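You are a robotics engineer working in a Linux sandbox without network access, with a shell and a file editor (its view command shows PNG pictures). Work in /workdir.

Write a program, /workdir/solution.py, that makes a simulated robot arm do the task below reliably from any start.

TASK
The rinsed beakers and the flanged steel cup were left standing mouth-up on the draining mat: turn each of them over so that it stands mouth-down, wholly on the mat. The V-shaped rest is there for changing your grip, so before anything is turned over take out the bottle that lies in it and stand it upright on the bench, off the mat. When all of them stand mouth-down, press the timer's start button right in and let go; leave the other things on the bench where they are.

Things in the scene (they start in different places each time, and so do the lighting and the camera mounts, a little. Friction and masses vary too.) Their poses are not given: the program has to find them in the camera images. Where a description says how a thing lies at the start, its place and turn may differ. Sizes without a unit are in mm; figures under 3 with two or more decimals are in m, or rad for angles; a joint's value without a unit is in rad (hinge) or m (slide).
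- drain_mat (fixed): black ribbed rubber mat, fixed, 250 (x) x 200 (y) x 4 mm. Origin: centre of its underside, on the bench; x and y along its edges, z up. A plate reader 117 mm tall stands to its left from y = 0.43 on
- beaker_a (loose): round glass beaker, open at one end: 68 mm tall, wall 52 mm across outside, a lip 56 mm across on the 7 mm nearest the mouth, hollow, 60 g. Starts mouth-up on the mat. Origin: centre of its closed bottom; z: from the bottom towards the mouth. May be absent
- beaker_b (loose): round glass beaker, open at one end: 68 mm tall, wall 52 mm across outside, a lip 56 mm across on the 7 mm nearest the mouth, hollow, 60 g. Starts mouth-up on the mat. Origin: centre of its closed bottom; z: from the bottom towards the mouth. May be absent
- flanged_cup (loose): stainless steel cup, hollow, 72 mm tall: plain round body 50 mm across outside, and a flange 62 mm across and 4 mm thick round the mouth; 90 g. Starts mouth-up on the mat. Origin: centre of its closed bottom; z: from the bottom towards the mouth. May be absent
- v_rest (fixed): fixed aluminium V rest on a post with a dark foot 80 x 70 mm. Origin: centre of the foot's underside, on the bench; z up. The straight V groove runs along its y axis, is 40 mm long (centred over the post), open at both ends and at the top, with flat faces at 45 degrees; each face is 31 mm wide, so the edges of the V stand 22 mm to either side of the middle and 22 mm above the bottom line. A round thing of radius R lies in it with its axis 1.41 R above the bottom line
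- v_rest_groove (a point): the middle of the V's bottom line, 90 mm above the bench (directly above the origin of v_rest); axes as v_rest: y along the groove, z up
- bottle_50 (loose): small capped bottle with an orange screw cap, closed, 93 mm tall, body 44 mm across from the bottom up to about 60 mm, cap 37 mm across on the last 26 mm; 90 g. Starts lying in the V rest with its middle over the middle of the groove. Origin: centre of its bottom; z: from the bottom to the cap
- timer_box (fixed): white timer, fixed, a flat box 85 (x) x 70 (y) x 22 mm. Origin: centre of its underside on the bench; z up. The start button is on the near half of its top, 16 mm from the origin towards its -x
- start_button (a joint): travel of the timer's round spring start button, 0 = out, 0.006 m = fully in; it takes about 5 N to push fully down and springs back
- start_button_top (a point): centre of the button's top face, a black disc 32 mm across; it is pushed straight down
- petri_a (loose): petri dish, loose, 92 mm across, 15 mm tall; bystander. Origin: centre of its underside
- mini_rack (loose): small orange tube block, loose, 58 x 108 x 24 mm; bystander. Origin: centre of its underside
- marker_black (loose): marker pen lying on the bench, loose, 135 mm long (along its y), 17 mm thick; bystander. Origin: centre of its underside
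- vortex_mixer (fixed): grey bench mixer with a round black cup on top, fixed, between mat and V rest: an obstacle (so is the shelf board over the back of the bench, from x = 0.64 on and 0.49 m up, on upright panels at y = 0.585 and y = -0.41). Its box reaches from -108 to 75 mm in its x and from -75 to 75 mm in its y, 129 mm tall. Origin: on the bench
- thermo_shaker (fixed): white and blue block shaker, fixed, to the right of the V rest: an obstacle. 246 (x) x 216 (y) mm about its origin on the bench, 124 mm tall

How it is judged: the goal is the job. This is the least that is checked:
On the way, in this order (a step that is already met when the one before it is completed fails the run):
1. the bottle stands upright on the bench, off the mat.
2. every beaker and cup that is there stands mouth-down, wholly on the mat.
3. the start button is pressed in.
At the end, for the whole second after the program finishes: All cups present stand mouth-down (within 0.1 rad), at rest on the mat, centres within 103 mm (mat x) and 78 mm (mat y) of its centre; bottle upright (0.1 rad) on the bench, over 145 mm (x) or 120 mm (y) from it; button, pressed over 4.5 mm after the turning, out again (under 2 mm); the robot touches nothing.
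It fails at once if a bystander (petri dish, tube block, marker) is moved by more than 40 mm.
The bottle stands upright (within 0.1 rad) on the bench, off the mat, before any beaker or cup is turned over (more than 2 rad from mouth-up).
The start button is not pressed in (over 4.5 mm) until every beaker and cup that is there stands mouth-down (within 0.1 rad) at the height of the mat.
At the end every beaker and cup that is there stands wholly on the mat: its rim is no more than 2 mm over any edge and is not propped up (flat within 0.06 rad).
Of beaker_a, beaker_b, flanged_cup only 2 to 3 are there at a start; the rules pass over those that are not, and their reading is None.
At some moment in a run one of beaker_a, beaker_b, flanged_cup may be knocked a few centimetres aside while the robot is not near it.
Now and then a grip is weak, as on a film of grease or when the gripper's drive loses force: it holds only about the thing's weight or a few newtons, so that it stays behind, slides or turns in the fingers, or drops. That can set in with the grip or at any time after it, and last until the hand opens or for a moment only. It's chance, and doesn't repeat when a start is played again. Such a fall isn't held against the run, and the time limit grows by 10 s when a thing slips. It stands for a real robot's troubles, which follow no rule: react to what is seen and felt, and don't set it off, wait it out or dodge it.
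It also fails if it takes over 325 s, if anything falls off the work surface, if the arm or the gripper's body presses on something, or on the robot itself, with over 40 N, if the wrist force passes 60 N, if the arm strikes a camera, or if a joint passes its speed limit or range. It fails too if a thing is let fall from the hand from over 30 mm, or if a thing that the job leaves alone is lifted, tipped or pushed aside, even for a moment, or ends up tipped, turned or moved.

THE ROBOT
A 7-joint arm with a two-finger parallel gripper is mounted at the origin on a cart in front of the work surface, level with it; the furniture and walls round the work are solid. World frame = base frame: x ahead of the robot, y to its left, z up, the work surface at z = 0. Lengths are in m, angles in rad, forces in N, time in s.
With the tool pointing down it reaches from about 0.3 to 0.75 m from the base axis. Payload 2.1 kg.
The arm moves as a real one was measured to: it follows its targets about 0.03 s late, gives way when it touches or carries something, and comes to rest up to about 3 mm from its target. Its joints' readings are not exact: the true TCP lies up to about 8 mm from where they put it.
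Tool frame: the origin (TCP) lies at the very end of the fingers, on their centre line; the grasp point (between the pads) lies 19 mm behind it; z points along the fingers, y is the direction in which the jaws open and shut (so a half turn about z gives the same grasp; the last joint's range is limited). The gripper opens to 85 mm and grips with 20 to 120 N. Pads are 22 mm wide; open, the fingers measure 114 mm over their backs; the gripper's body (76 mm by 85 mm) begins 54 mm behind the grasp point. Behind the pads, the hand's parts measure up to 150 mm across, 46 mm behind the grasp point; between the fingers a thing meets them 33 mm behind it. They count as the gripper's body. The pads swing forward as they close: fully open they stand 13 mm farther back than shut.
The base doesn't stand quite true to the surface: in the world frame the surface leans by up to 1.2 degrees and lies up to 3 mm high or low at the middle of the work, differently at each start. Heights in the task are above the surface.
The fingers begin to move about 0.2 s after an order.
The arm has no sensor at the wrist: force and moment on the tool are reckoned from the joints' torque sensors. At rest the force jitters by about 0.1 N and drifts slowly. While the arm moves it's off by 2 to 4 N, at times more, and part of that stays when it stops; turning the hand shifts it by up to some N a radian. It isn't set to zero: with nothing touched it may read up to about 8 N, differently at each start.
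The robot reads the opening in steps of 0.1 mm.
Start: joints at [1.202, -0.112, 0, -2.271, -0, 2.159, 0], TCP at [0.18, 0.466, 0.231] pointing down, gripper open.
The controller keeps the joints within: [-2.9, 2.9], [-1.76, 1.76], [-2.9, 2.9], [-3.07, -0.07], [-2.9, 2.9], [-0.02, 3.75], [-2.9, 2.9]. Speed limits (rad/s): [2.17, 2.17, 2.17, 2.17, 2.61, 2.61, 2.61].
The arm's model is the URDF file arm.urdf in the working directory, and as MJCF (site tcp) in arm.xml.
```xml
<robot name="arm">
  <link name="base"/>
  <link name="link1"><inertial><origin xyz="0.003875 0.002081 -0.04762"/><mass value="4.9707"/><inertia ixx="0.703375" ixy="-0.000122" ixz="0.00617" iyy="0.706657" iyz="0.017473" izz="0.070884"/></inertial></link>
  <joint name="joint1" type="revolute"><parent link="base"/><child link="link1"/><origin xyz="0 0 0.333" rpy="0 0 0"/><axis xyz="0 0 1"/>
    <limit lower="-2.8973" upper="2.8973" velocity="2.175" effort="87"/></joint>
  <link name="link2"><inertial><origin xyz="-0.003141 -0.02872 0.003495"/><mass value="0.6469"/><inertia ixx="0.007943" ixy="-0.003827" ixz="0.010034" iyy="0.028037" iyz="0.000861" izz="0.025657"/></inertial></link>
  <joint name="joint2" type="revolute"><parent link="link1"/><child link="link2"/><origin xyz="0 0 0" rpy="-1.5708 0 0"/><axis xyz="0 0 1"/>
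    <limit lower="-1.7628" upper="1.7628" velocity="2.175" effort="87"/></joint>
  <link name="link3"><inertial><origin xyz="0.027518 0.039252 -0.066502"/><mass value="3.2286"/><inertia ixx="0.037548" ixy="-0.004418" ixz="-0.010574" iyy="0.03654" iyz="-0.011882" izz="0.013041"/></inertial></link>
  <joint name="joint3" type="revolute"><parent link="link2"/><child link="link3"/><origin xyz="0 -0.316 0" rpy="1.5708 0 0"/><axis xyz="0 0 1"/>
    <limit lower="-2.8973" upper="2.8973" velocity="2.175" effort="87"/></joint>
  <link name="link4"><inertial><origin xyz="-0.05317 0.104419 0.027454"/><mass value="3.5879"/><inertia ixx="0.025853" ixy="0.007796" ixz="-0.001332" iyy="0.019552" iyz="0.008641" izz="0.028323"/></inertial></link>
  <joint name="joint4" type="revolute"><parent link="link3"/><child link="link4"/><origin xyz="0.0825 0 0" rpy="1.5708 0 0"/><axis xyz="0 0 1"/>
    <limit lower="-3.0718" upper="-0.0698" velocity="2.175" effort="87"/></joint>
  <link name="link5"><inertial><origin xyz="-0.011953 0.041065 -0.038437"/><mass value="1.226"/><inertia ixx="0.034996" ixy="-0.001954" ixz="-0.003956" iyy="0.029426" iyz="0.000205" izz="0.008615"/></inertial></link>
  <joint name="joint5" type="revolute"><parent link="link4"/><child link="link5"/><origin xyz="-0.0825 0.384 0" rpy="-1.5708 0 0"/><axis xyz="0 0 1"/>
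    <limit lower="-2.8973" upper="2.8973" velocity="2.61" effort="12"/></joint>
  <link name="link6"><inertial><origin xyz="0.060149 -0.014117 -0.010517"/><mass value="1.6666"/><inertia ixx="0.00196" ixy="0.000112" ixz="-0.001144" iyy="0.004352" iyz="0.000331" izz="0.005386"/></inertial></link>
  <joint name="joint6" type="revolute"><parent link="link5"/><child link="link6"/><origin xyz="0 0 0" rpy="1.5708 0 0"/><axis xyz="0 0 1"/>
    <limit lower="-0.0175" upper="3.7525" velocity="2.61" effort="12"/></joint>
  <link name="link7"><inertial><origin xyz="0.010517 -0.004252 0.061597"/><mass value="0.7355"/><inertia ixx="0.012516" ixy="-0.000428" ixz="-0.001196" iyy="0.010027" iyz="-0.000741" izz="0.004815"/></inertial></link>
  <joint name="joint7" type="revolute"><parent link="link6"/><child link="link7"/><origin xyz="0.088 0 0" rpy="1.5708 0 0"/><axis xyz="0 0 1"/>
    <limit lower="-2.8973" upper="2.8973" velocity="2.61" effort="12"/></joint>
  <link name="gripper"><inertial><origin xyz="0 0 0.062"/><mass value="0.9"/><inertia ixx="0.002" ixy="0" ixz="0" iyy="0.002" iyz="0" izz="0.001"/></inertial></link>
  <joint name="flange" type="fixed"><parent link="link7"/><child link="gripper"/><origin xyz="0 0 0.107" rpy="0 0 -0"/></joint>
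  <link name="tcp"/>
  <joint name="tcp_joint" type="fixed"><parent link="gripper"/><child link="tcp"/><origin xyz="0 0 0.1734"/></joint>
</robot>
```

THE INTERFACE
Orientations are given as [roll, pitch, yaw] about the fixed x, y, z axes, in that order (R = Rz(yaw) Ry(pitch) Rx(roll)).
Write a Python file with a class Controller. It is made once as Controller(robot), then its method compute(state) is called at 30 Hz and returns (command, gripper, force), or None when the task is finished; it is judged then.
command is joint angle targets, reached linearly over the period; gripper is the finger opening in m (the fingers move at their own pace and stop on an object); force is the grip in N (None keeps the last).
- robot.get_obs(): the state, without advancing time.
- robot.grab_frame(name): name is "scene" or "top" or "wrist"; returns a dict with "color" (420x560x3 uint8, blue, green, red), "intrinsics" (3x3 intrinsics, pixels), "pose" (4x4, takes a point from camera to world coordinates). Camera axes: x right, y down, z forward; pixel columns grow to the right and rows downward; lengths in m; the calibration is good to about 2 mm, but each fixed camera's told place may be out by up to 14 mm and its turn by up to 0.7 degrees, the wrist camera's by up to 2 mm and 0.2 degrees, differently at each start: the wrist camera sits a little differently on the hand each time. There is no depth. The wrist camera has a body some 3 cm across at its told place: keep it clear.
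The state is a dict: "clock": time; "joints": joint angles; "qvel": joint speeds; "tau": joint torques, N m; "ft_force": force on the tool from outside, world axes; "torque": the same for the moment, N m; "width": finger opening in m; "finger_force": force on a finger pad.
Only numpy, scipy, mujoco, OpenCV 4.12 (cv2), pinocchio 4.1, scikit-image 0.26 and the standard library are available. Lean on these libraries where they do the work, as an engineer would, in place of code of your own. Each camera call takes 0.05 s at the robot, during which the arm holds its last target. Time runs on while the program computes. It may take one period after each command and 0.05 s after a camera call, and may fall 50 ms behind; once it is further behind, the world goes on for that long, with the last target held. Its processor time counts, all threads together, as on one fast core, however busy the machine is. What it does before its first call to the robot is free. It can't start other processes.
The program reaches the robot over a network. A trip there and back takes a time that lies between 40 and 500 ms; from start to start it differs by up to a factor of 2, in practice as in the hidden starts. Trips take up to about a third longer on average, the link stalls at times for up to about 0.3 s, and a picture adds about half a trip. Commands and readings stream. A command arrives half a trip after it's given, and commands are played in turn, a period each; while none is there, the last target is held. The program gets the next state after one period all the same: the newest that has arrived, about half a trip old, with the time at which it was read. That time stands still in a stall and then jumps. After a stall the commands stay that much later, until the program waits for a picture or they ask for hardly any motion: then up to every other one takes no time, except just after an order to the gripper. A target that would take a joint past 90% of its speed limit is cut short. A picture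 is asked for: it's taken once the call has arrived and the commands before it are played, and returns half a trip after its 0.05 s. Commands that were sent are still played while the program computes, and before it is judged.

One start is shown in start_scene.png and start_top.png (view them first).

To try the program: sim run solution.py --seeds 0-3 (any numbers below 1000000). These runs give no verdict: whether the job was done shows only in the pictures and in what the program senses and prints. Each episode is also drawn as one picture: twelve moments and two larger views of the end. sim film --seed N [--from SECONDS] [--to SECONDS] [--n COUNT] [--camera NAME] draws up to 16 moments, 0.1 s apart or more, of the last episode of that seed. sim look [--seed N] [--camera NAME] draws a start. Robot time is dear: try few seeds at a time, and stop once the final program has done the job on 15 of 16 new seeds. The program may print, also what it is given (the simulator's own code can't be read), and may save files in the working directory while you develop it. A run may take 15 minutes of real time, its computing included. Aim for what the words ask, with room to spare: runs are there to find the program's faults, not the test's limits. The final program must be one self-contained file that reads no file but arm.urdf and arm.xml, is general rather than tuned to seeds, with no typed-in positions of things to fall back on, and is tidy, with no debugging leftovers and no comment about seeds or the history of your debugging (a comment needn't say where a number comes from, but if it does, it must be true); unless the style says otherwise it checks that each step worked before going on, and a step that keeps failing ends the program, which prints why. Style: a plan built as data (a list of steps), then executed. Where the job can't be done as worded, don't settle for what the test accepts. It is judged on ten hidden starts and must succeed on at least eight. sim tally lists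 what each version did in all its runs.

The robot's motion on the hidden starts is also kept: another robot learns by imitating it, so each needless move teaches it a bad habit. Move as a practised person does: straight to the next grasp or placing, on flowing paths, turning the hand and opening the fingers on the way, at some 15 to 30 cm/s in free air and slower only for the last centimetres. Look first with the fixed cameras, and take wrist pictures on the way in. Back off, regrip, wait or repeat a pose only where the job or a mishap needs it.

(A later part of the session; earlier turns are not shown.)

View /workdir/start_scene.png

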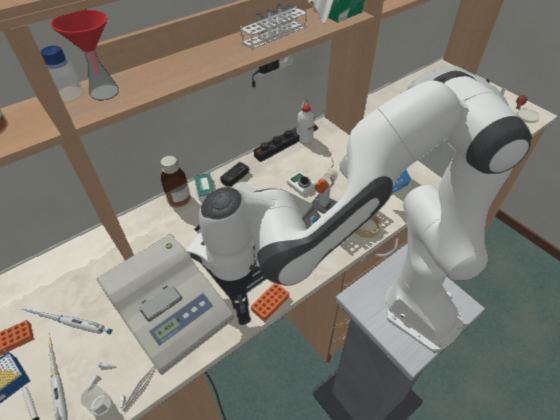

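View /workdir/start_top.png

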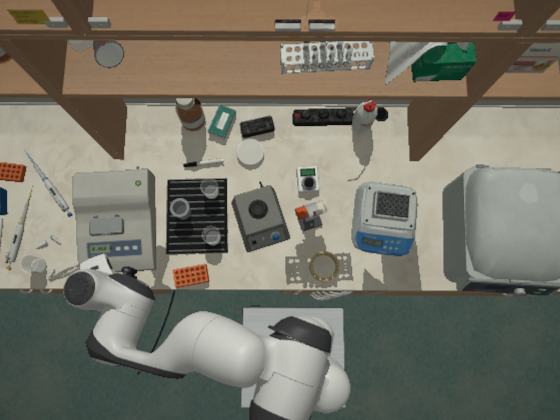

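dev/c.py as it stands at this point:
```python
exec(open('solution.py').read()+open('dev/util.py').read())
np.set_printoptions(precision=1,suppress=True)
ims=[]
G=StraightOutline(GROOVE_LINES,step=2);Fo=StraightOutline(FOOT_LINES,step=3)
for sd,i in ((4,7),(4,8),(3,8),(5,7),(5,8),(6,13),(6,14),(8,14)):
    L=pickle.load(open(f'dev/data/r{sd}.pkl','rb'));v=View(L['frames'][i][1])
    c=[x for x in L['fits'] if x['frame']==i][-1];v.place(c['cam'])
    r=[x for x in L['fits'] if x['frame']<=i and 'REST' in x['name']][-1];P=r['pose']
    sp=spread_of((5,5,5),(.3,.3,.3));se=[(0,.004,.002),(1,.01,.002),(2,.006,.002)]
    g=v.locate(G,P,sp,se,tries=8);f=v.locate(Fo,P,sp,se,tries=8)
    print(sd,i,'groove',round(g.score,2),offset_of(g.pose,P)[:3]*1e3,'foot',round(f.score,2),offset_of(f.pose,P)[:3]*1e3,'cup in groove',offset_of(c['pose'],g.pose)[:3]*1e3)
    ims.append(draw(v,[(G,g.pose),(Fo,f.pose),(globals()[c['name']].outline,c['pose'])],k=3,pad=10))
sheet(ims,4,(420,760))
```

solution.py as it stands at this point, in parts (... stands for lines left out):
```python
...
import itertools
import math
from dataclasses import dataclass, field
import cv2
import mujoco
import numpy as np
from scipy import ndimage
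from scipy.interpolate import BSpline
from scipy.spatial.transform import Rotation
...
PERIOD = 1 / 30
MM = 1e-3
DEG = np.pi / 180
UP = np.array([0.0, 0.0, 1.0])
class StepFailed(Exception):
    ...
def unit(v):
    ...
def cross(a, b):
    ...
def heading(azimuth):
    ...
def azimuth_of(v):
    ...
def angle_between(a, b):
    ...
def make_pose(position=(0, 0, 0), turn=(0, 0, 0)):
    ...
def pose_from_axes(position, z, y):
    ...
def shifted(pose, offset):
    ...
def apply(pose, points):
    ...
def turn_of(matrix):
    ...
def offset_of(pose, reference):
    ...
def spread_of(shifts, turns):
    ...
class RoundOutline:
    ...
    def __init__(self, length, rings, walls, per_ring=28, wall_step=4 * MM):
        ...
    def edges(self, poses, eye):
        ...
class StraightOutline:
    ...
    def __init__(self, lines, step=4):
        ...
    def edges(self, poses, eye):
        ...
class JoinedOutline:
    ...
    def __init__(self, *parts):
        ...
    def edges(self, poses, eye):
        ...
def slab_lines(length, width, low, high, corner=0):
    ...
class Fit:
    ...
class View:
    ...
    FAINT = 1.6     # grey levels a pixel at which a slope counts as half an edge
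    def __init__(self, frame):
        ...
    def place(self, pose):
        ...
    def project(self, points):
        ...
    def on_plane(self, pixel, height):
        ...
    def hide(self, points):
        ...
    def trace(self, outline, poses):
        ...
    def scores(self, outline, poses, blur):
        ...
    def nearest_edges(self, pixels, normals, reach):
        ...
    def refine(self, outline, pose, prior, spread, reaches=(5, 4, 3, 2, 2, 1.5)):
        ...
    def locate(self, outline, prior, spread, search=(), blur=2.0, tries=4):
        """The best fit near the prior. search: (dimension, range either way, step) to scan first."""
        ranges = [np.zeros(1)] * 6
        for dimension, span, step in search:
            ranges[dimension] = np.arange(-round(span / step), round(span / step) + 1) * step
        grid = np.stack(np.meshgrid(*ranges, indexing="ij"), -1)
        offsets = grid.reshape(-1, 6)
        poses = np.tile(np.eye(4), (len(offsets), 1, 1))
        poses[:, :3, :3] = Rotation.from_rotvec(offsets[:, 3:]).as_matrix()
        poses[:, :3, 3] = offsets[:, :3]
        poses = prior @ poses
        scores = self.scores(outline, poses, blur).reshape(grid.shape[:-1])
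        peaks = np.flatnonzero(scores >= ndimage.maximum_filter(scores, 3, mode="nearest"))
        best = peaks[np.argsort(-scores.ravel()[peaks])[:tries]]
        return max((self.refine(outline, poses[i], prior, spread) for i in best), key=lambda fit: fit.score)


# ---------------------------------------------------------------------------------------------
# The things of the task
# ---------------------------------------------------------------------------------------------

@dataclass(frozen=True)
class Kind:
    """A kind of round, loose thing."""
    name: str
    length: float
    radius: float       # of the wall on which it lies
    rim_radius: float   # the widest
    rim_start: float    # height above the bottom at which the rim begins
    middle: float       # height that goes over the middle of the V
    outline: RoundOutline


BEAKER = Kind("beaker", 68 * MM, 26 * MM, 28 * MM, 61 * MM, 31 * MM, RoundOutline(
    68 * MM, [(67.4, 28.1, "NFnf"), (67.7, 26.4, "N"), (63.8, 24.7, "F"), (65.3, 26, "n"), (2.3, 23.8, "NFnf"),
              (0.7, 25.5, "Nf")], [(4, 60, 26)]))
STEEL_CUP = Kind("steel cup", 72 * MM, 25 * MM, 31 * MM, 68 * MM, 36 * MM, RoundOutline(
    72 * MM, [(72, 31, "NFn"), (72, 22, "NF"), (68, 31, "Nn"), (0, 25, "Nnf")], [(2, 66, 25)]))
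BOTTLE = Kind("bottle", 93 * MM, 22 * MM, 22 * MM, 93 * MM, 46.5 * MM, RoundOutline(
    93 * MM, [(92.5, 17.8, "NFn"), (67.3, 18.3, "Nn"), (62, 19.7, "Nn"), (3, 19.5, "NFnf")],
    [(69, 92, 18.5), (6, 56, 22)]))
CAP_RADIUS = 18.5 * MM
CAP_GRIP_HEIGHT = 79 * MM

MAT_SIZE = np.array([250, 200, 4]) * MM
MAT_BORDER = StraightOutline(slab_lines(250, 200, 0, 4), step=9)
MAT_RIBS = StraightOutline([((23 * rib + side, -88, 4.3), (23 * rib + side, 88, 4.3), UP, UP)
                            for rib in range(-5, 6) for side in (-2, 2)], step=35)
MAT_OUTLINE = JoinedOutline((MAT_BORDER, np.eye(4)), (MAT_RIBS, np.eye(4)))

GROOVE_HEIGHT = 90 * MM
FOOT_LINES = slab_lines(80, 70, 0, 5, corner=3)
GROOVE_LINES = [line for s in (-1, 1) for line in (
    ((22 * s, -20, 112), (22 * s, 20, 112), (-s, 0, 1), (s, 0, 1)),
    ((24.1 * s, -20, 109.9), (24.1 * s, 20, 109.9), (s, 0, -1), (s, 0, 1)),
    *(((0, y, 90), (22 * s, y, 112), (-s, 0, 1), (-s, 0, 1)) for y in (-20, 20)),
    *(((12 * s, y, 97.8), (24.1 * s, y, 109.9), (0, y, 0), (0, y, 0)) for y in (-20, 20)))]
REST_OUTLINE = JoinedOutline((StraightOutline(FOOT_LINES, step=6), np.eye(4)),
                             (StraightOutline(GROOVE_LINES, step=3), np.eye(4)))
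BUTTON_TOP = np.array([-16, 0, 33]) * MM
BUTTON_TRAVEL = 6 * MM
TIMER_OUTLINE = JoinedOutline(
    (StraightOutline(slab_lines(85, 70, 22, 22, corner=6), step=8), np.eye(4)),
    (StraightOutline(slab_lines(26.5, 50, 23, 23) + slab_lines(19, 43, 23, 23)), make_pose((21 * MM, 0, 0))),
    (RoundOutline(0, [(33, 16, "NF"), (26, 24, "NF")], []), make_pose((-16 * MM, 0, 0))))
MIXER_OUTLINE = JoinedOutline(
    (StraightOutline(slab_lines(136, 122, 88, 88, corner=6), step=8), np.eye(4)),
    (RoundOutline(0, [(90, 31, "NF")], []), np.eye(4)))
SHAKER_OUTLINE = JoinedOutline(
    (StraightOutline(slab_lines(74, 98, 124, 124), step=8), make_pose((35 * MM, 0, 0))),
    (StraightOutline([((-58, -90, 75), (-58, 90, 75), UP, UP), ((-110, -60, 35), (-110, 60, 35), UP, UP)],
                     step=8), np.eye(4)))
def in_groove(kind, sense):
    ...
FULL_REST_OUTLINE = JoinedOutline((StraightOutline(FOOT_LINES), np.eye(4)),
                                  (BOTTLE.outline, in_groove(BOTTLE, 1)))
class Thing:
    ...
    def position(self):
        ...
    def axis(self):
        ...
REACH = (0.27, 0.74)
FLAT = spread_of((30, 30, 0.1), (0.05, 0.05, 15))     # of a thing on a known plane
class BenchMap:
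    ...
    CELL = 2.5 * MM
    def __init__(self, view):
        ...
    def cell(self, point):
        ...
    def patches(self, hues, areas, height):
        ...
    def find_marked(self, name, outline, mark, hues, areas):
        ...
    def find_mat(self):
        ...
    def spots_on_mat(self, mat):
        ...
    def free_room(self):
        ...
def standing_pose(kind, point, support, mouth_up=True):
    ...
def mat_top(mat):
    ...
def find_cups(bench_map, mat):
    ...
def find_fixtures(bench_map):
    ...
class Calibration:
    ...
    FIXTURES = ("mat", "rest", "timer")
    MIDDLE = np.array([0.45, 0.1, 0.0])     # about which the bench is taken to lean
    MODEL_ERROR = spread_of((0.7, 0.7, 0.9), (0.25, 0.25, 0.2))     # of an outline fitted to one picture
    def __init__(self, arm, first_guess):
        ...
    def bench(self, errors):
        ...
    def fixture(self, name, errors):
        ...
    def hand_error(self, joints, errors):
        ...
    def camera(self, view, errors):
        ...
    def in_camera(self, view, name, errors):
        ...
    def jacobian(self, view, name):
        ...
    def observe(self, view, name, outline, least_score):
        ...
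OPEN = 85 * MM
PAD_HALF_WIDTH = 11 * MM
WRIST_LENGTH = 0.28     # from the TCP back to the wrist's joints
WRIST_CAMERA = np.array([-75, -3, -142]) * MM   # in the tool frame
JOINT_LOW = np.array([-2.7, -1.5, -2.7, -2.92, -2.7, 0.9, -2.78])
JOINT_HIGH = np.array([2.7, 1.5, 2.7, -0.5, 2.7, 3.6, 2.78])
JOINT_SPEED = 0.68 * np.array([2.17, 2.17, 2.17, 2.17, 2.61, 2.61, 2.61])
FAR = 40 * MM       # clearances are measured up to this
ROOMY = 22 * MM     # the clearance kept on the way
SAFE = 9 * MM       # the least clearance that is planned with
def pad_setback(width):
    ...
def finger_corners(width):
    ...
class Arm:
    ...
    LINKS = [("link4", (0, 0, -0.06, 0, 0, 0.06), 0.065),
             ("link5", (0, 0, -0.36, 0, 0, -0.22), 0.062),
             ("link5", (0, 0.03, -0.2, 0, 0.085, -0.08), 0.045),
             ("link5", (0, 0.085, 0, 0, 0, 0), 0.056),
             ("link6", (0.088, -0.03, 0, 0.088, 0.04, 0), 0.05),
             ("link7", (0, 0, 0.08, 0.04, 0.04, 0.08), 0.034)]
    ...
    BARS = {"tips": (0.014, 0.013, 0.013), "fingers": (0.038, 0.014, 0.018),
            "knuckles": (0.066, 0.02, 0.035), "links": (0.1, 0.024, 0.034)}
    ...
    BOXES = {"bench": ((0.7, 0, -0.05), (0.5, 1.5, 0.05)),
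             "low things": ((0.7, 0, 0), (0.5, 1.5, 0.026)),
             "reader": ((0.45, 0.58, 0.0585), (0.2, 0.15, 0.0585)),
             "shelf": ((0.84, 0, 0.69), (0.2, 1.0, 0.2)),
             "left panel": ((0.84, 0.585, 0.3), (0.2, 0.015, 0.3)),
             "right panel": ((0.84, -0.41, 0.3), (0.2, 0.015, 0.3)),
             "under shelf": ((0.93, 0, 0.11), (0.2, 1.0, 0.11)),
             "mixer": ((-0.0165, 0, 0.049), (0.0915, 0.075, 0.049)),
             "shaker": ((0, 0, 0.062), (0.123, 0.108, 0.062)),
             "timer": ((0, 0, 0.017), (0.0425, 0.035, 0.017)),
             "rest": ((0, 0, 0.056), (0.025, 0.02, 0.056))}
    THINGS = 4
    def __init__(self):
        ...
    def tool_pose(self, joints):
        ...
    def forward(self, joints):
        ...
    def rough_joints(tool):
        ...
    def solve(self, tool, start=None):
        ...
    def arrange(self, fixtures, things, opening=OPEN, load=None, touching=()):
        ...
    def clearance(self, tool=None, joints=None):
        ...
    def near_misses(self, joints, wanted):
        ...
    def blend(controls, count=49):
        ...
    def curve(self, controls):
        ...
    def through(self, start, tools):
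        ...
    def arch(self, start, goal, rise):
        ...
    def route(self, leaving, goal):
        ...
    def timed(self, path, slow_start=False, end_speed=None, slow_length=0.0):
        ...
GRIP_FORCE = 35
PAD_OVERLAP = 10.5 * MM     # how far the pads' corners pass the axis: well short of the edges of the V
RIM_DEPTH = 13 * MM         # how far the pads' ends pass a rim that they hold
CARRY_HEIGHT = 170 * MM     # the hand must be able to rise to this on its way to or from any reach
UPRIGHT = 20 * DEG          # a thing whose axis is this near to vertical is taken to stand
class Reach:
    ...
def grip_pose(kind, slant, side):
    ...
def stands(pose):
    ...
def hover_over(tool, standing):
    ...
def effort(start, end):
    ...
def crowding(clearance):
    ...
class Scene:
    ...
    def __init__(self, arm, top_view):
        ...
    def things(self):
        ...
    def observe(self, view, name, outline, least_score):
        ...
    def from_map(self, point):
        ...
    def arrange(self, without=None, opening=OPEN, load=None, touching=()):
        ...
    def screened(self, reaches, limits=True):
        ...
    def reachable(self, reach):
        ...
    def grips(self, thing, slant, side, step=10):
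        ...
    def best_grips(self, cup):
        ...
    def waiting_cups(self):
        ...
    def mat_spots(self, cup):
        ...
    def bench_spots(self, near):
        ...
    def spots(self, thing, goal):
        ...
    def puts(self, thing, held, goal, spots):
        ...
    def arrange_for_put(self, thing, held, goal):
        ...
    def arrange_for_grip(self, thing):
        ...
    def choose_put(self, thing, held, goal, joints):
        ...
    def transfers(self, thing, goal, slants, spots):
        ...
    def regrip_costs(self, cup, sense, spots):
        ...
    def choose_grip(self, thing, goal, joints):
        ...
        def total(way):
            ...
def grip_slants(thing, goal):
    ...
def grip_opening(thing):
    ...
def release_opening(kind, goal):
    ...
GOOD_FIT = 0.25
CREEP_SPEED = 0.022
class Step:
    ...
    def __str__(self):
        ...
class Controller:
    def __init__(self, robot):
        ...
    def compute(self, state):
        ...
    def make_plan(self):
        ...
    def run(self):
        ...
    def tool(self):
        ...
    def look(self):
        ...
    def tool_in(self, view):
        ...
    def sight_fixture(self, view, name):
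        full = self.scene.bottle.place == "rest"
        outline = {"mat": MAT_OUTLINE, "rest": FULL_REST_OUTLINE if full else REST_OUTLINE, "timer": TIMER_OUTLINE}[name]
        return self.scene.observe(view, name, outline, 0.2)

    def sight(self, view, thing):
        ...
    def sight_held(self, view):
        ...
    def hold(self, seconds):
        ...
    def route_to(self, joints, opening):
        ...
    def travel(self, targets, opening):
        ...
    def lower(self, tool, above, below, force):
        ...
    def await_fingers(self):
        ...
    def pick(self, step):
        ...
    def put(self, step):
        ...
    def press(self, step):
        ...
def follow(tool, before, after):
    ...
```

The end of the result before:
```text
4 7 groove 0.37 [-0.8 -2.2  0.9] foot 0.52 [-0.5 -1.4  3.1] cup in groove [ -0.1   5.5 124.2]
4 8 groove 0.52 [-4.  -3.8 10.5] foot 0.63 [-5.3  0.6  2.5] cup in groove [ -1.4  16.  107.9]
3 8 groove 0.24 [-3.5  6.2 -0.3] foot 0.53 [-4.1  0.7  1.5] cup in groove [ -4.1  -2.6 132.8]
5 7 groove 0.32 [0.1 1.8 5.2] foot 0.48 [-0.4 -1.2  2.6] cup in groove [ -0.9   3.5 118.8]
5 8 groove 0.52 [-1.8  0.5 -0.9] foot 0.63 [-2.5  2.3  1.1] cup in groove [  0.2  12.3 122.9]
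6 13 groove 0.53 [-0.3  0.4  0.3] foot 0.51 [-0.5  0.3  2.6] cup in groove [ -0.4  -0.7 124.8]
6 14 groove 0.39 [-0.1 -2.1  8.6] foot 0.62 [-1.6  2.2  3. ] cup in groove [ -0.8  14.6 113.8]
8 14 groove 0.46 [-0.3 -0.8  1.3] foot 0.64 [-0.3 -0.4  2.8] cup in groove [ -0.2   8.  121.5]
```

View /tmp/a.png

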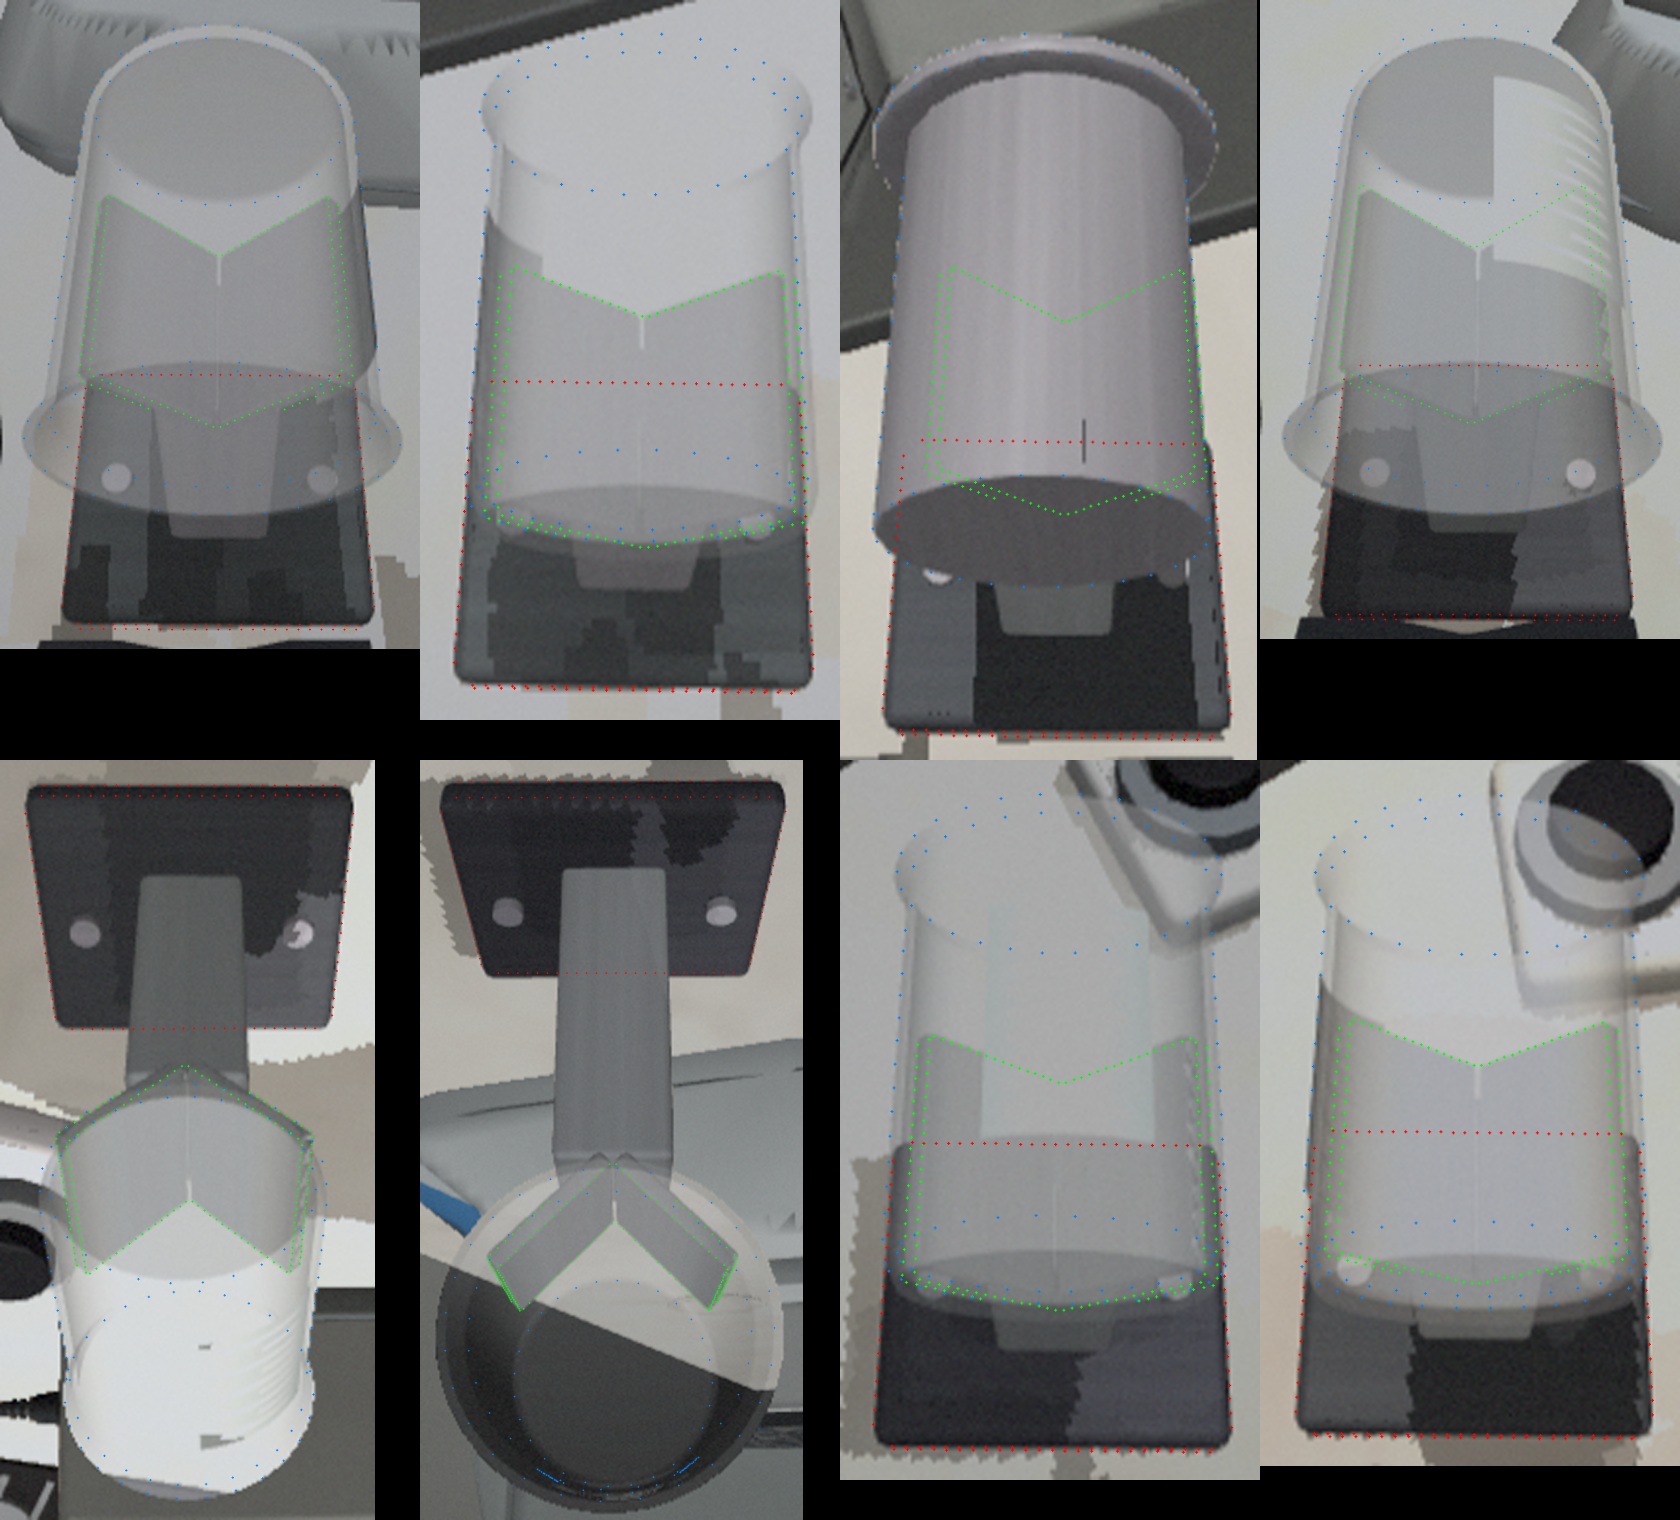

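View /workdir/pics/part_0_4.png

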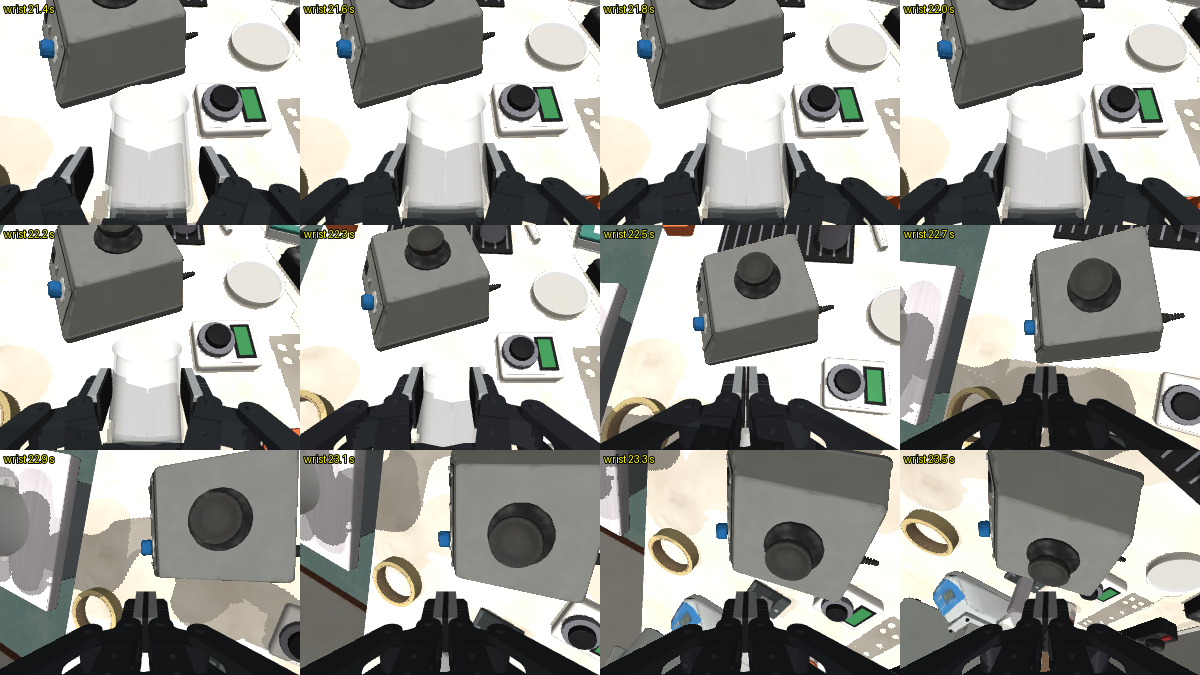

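```bash
cd /workdir; cat > dev/c.py <<'E'
exec(open('solution.py').read()+open('dev/util.py').read())
np.set_printoptions(precision=1,suppress=True)
D=[]
for sd in (3,4,5,6,7,8):
    L=pickle.load(open(f'dev/data/r{sd}.pkl','rb'));mat=None
    for x in L['fits']:
        if x['name']=='MAT_OUTLINE': mat=x
        if x['name'] in('BEAKER',) and mat is not None and stands(x['pose']):
            n,f,st,step=L['frames'][x['frame']]
            if x['frame']-mat['frame']>1 or mat['score']<.3 or (step.startswith('put') and x['frame']==mat['frame']) : continue
            v=View(f);v.place(x['cam']);v.open=np.unpackbits(x['open']).reshape(420,560);v.direction[v.open==0]=0
            M=v.locate(MAT_OUTLINE,mat['pose'],spread_of((3,3,3),(.2,.2,.2)),[(0,.002,.002),(1,.002,.002)])
            if M.score<.3: continue
            up=x['pose'][2,2]>0;P=standing_pose(BEAKER,x['pose'][:3,3],mat_top(M.pose),up)
            if abs(offset_of(x['pose'],P)[2])>.02: continue
            print(sd,x['frame'],up,round(M.score,2),round(x['score'],2),offset_of(x['pose'],P)[:3]*1e3);D.append((v,P))
sp=spread_of((5,5,.2),(.1,.1,1))
ims=[]
for v,P in D:
    f=v.locate(BEAKER.outline,P,sp,[(0,.006,.001),(1,.006,.001)],blur=1.5,tries=6)
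    ims.append(draw(v,[(BEAKER.outline,f.pose)],k=3,pad=10))
sheet(ims[:12],6,(290,480))
E
python3 dev/c.py
```

View /tmp/a.png

```text
3 11 True 0.52 0.61 [ 0.   0.  -2.6]
4 5 True 0.56 0.62 [0.  0.  0.4]
5 5 True 0.5 0.56 [ 0.  -0.  -2.2]
5 10 False 0.49 0.46 [0. 0. 4.]
6 11 True 0.45 0.54 [-0.  -0.  -1.6]
6 16 False 0.5 0.4 [ 0.   0.  -0.1]
6 17 True 0.44 0.44 [ 0.   0.  -1.5]
7 11 True 0.5 0.52 [-0.   0.  -0.3]
7 16 False 0.43 0.4 [-0.  -0.   4.6]
7 17 True 0.59 0.6 [ 0.  0. -1.]
8 11 True 0.59 0.63 [ 0. -0. -2.]
8 16 False 0.45 0.4 [0.  0.  2.4]
```

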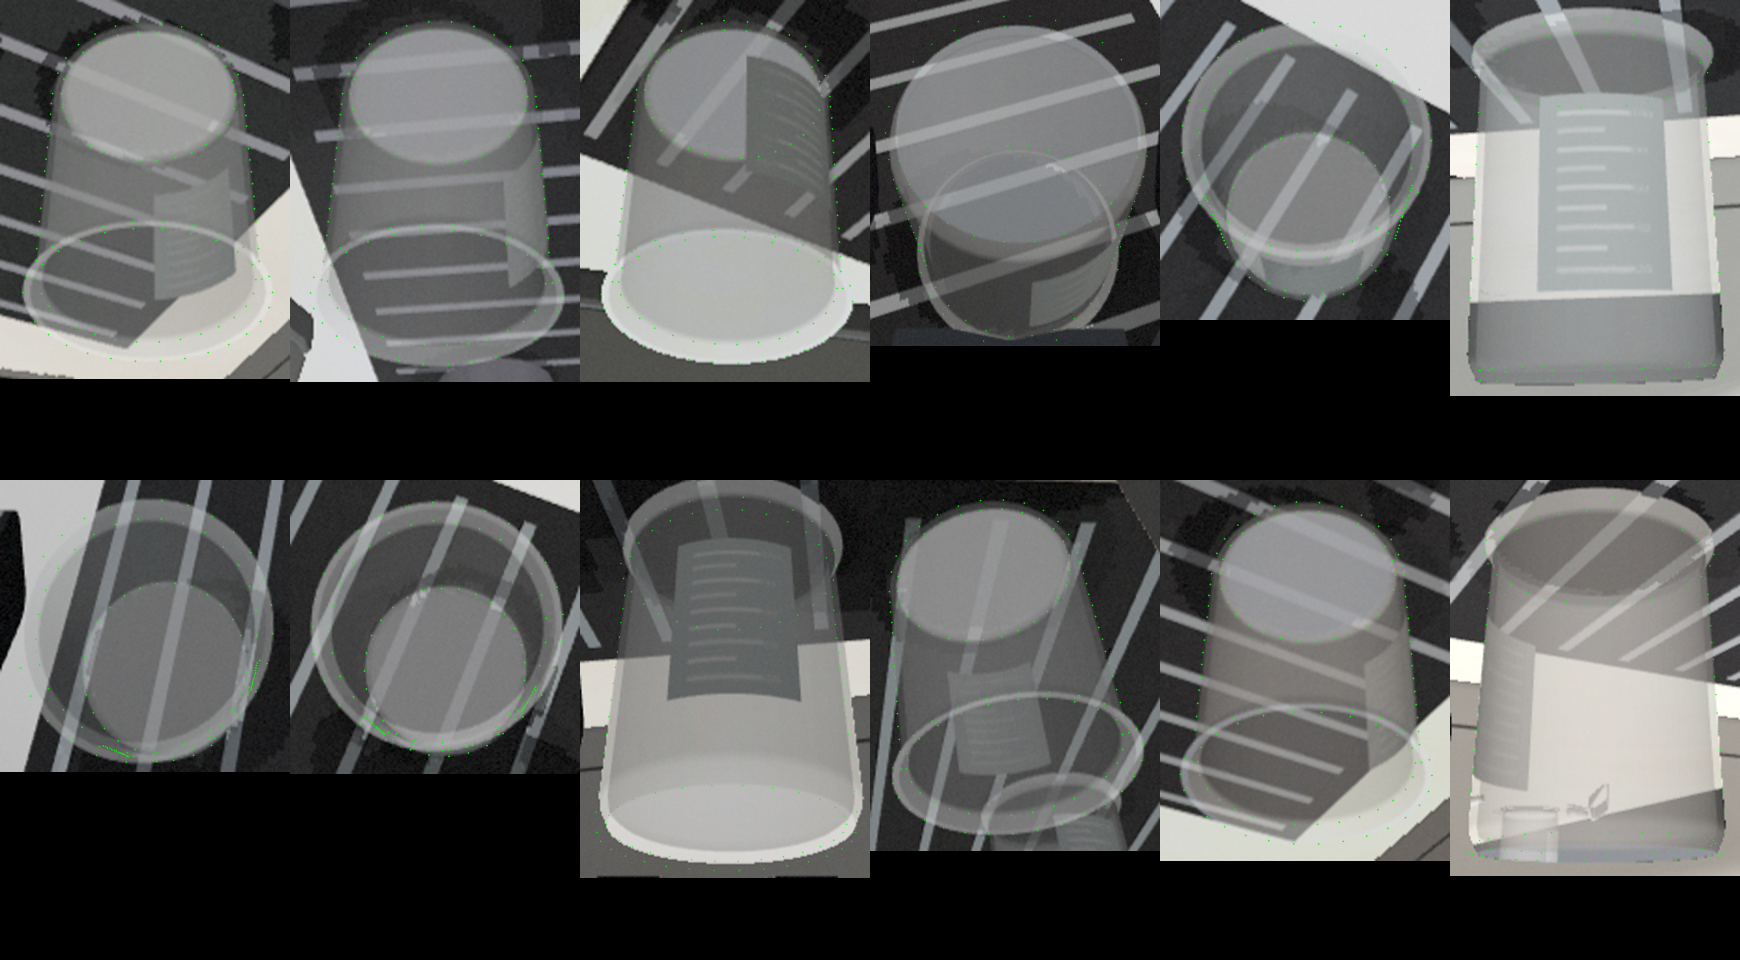

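```bash
cd /workdir; python3 - <<'E'
s=open('dev/c.py').read()
s=s[:s.index('sp=spread_of((5,5,.2)')].replace("print(sd,x['frame'],up,round(M.score,2),round(x['score'],2),offset_of(x['pose'],P)[:3]*1e3);D.append((v,P))","D.append([v,P,spread_of((5,5,.5),(.15,.15,1)),[(0,.005,.001),(1,.005,.001)]])")
s+='''
for sd,i in ((4,7),(4,8),(5,7),(5,8),(6,14),(6,20),(7,14),(7,20),(8,14),(6,21),(7,21),(7,15),(8,15),(6,15),(5,9)):
    L=pickle.load(open(f'dev/data/r{sd}.pkl','rb'));x=[x for x in L['fits'] if x['frame']==i and x['name']=='BEAKER'][0]
    v=View(L['frames'][i][1]);v.place(x['cam']);v.open=np.unpackbits(x['open']).reshape(420,560);v.direction[v.open==0]=0
    D.append([v,x['pose'],spread_of((5,5,5),(3,3,1)),[(0,.004,.001),(1,.002,.001),(2,.006,.001),(3,.05,.05)]])
H=["NFnf","N","F","n","NF","N","nf","f"]
p=np.array([67.4,27.8,67.7,26.2,63.8,24.5,65.3,25.7,2.3,23.5,.7,25,0,23.5,2,25.4,25.5,23.7])
def mk(p): return RoundOutline(.068,[(p[2*i],p[2*i+1],h) for i,h in enumerate(H)],[(5,60,p[16]),(6,60,p[17])],wall_step=.005)
def tot(p):
    o=mk(p);return np.mean([v.refine(o,c,P,sp,(1.5,1.5)).score for (v,P,sp,_),c in zip(D,cur)])
for it in range(4):
    o=mk(p);F=[v.locate(o,P,sp,se,blur=1.5,tries=8) for v,P,sp,se in D];cur=[f.pose for f in F];best=tot(p)
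    for k in range(len(p)):
        for d in ((-1.5,-.7,.7,1.5) if it<2 and k<16 and k%2==0 else (-.5,-.2,.2,.5)):
            q=p.copy();q[k]+=d;t=tot(q)
            if t>best: best=t;p=q
    print(round(best,3),p,flush=True)
print([round(f.score,2) for f in F])
ims=[draw(d[0],[(mk(p),c)],k=2,pad=8) for d,c in zip(D,cur)]
sheet(ims[3:27],8,(230,380))
'''
open('dev/c.py','w').write(s)
E
OMP_NUM_THREADS=1 python3 dev/c.py
```

View /tmp/a.png

```text
0.484 [67.4 28.  66.9 26.  63.  24.3 63.8 25.5  3.  23.7  1.4 24.8  0.  23.5  0.5 24.7 25.5 23.9]
0.496 [67.4 28.  66.2 26.2 63.  24.3 63.8 25.5  3.  23.7  1.4 25.   0.  23.5  0.5 24.  25.5 23.9]
0.518 [67.6 28.  66.5 26.2 63.2 24.3 63.8 25.5  3.  23.7  1.6 24.8  0.2 23.5  0.3 23.5 25.5 23.9]
0.52 [67.6 28.  66.3 26.2 63.2 24.3 63.8 25.5  3.2 23.7  1.8 25.   0.2 23.5  0.3 23.5 25.5 23.9]
[0.63, 0.53, 0.61, 0.53, 0.55, 0.47, 0.5, 0.57, 0.68, 0.64, 0.59, 0.47, 0.55, 0.46, 0.53, 0.49, 0.46, 0.53, 0.54, 0.51, 0.47, 0.28, 0.45, 0.58, 0.45, 0.47, 0.48]
```

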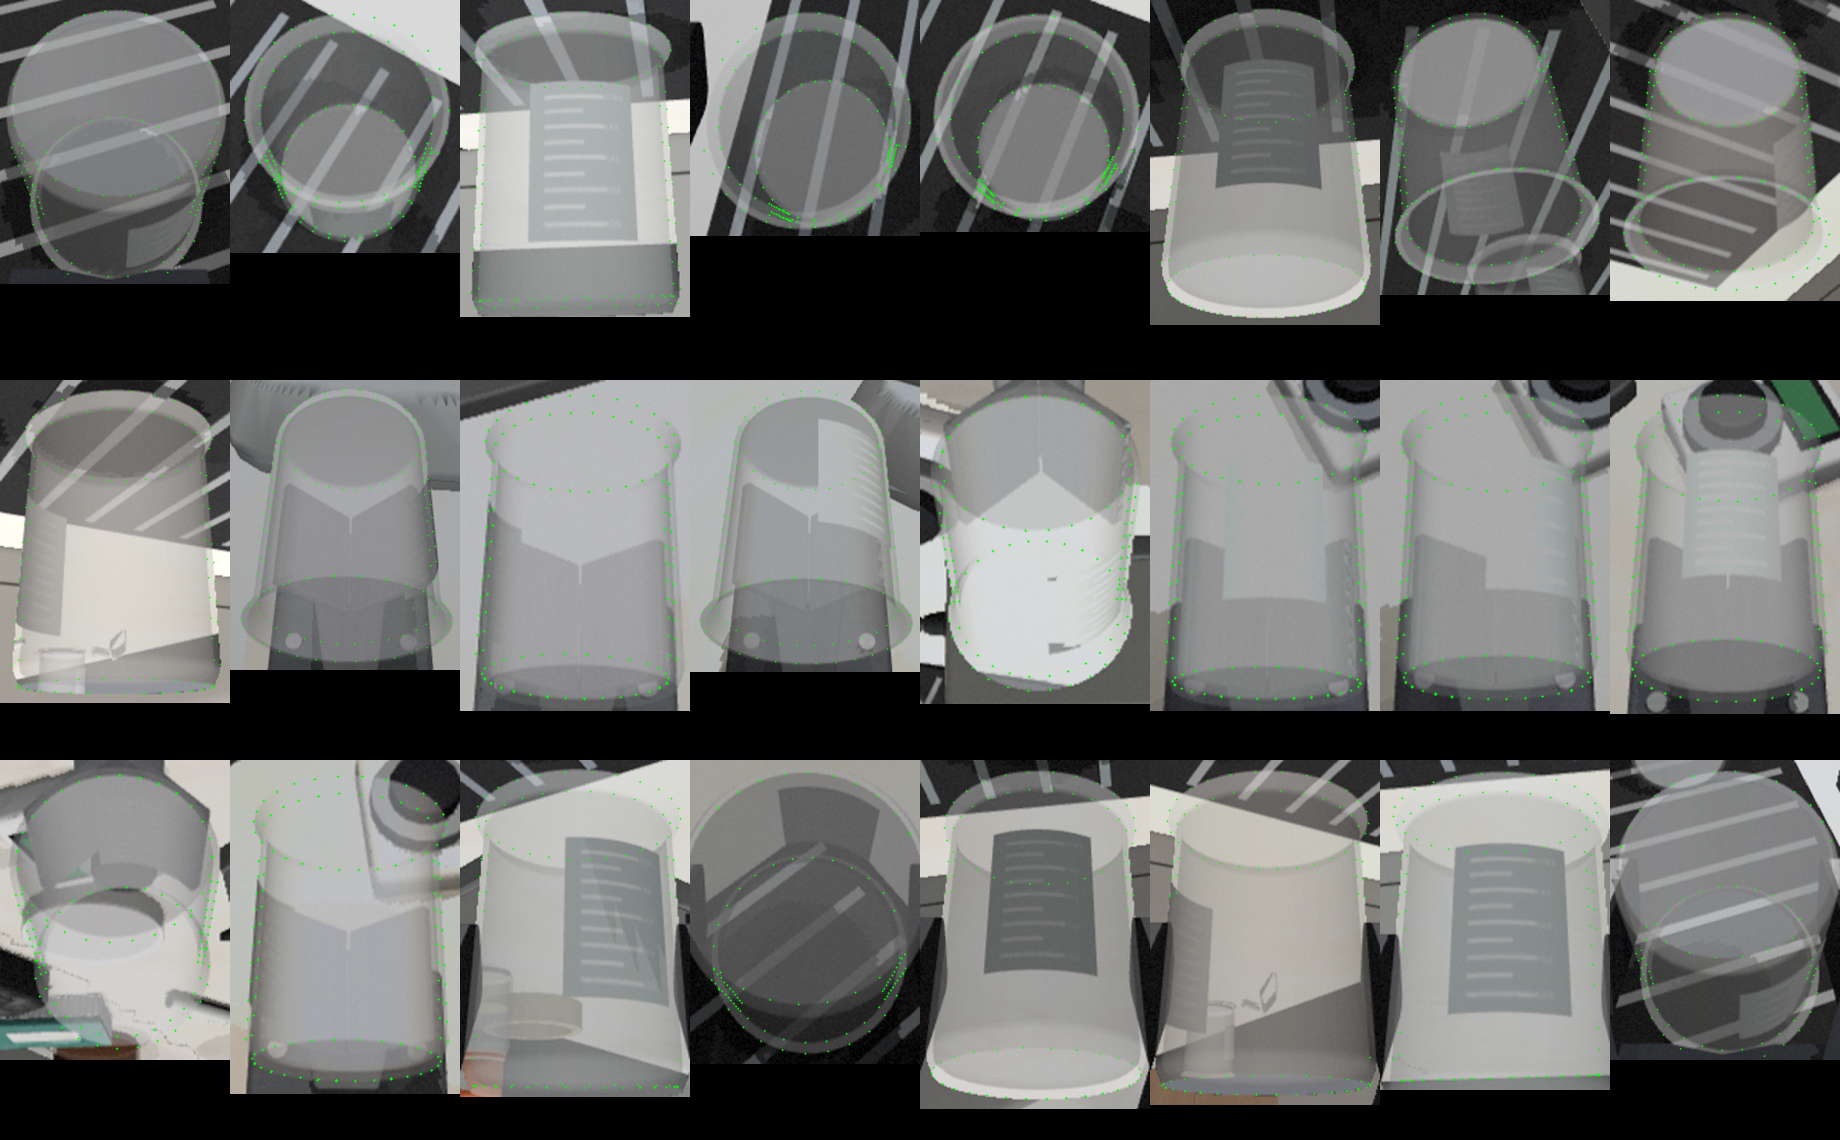

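```bash
cd /workdir; cat > dev/c.py <<'E'
exec(open('solution.py').read()+open('dev/util.py').read())
np.set_printoptions(precision=1,suppress=True)
arm=Arm();ims=[]
for sd,off in ((7,[2.3,2.7,5.,-4.3,-2.5,-10.2,7]),(8,[.5,.1,.5,-2.5,-2.5,-13.3,4.5])):
    L=pickle.load(open(f'dev/data/r{sd}.pkl','rb'));arm.offsets=np.array(off)*1e-3;x=L['fits'][-1];t0=L['frames'][-1][2]['clock']
    print(' '.join(f"{apply(np.linalg.inv(x['pose']),arm.tool_pose(s['joints'])[:3,3])[2]*1e3:.1f}/{s['ft_force'][2]:.1f}" for s,q,w in L['ticks'] if t0+.7<s['clock']<t0+2.2))
    v=View(L['frames'][-1][1]);v.place(x['cam']);ims.append(draw(v,[(TIMER_OUTLINE,x['pose'])],k=4,pad=8))
L=pickle.load(open(f'dev/data/r5.pkl','rb'));v=View(L['frames'][8][1]);ims.append(cv2.resize(v.color[:,:280],None,fx=2,fy=2))
sheet(ims,3,(560,560))
E
python3 dev/c.py
```

View /tmp/a.png

```text
45.8/-1.8 46.9/-1.1 48.0/-0.3 48.5/0.1 48.2/0.2 46.7/-0.3 44.7/-0.2 42.7/1.4 41.0/2.4 39.7/2.8 38.9/3.5 38.6/4.4 38.6/4.5 38.5/5.4 38.5/6.2 38.4/7.9 38.4/9.3 38.3/10.5 38.3/12.4 38.2/14.0 38.2/14.7 38.1/16.3 38.0/18.3 38.0/19.6 38.0/20.7 37.9/22.6 37.8/24.3 37.8/24.9 38.1/17.6 38.4/8.9 38.5/5.8 38.6/4.8 38.6/4.5 38.6/4.6 38.6/4.6 38.6/3.3 38.9/2.8 40.3/1.3 42.4/-0.4 44.7/-1.7 48.6/-2.3 56.4/-2.3 61.1/-1.4
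44.2/4.7 43.8/4.7 42.8/5.2 42.3/5.5 40.7/5.8 40.0/6.1 39.1/6.2 38.6/15.1 38.7/9.8 38.6/11.4 38.6/11.7 38.7/9.8 38.7/8.8 38.7/8.3 38.7/8.3 38.7/8.2 38.7/8.3 38.7/8.3 38.7/8.3 38.7/8.2 38.8/7.9 38.8/6.9 39.2/6.1 40.0/4.8 41.1/4.1 44.3/1.5 47.0/-0.5 52.8/-0.2 57.1/-1.0 63.5/-0.7 72.4/0.7
```

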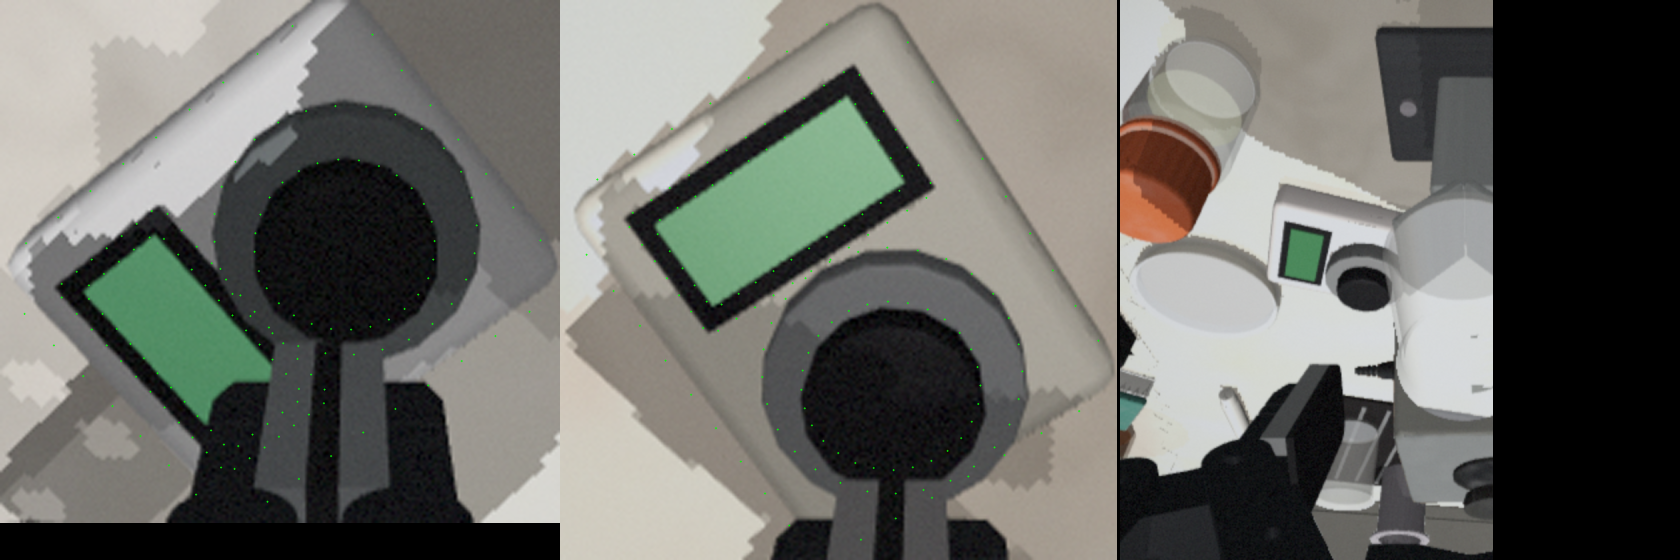

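```bash
cd /workdir; cat > dev/c.py <<'E'
exec(open('solution.py').read()+open('dev/util.py').read())
np.set_printoptions(precision=1,suppress=True)
arm=Arm();D=[]
for sd in (7,8):
    L=pickle.load(open(f'dev/data/r{sd}.pkl','rb'));x=L['fits'][-1];t0=L['frames'][-1][2]['clock']
    print(' '.join(f"{arm.tool_pose(q)[2,3]*1e3:.0f}/{arm.tool_pose(s['joints'])[2,3]*1e3:.0f}" for s,q,w in L['ticks'] if t0-1.2<s['clock']<t0+1.1))
    v=View(L['frames'][-1][1]);v.place(x['cam']);v.open=np.unpackbits(x['open']).reshape(420,560);D.append((v,x['pose']))
o,_=pickle.load(open('dev/data/p1_17921.pkl','rb'))
for i in (4,6,8):
    v=View(o[i][1]);D.append((v,v.locate(TIMER_OUTLINE,make_pose((.586,-.043,0)),spread_of((9,9,9),(1,1,3)),[(0,.01,.002),(1,.01,.002)]).pose))
def mk(p): return JoinedOutline((StraightOutline(slab_lines(p[8],p[9],p[10],p[10],corner=6),step=8),np.eye(4)),(StraightOutline(slab_lines(p[11],p[12],23,23)+slab_lines(p[13],p[14],23,23)),make_pose((p[15]*MM,0,0))),(RoundOutline(0,[(p[0],p[1],"F"),(p[2],p[3],"N"),(p[4],p[5],"NF"),(p[6],p[7],"N")],[]),make_pose((-16*MM,0,0))))
p=np.array([42,16,31,16,29,24,22,24,85,70,20,26.5,50,19,43,21.])
def tot(p):
    ol=mk(p);return np.mean([v.refine(ol,P,P,spread_of((5,5,5),(.7,.7,2)),(2,1.5,1.5)).score for v,P in D])
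best=tot(p)
for it in range(4):
    for k in range(len(p)):
        for d in (-2,-1,-.4,.4,1,2):
            q=p.copy();q[k]+=d;t=tot(q)
            if t>best+.001: best=t;p=q
    print(best,p)
E
python3 dev/c.py
```

```text
130/131 130/130 129/130 129/129 129/129 129/129 129/129 129/129 128/129 128/129 128/129 127/129 126/129 125/128 124/128 122/128 120/127 118/127 115/126 111/125 109/123 106/122 104/121 103/117 102/114 102/111 102/107 102/104 102/101 102/99 101/102 100/102 98/101 95/101 91/101 86/101 80/101 75/100 70/97 65/94 62/89 58/85 55/76 53/71 51/63 49/61 48/61 46/61 45/61 44/61 43/50 42/51 41/52 41/52 40/52 39/51 39/49 38/47 37/45 36/44 36/43 35/43
149/148 149/146 149/145 149/146 148/146 148/147 148/149 147/150 146/150 145/151 143/150 141/150 139/149 136/148 132/147 128/147 123/146 118/145 114/143 109/142 106/140 103/136 101/133 100/130 100/124 100/119 100/114 100/108 100/103 99/100 98/100 96/100 93/100 89/100 84/99 78/98 73/96 68/92 63/89 60/81 56/74 54/69 51/61 49/57 47/51 46/49 44/48 43/47 42/46 41/46 40/46 40/45 39/44 38/44 37/42 37/41 36/41 37/40 38/40 38/40 38/40
0.6450180200965092 [38.6 15.6 31.  16.  29.  23.6 22.  24.  85.  70.  18.  26.5 51.4 18.4 42.6 22.4]
0.6980291527553478 [40.  15.6 32.  16.  32.4 23.6 22.  24.  84.4 70.  18.  26.5 51.  18.4 42.6 22.8]
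0.7063020718378836 [41.4 15.6 32.4 16.  32.4 23.6 22.  24.  84.4 69.6 18.  26.5 51.  18.4 42.6 22.8]
0.7074000093040643 [41.4 15.6 32.8 16.  32.4 23.6 22.  24.  84.4 69.6 18.  26.5 51.  18.4 42.6 22.8]
```

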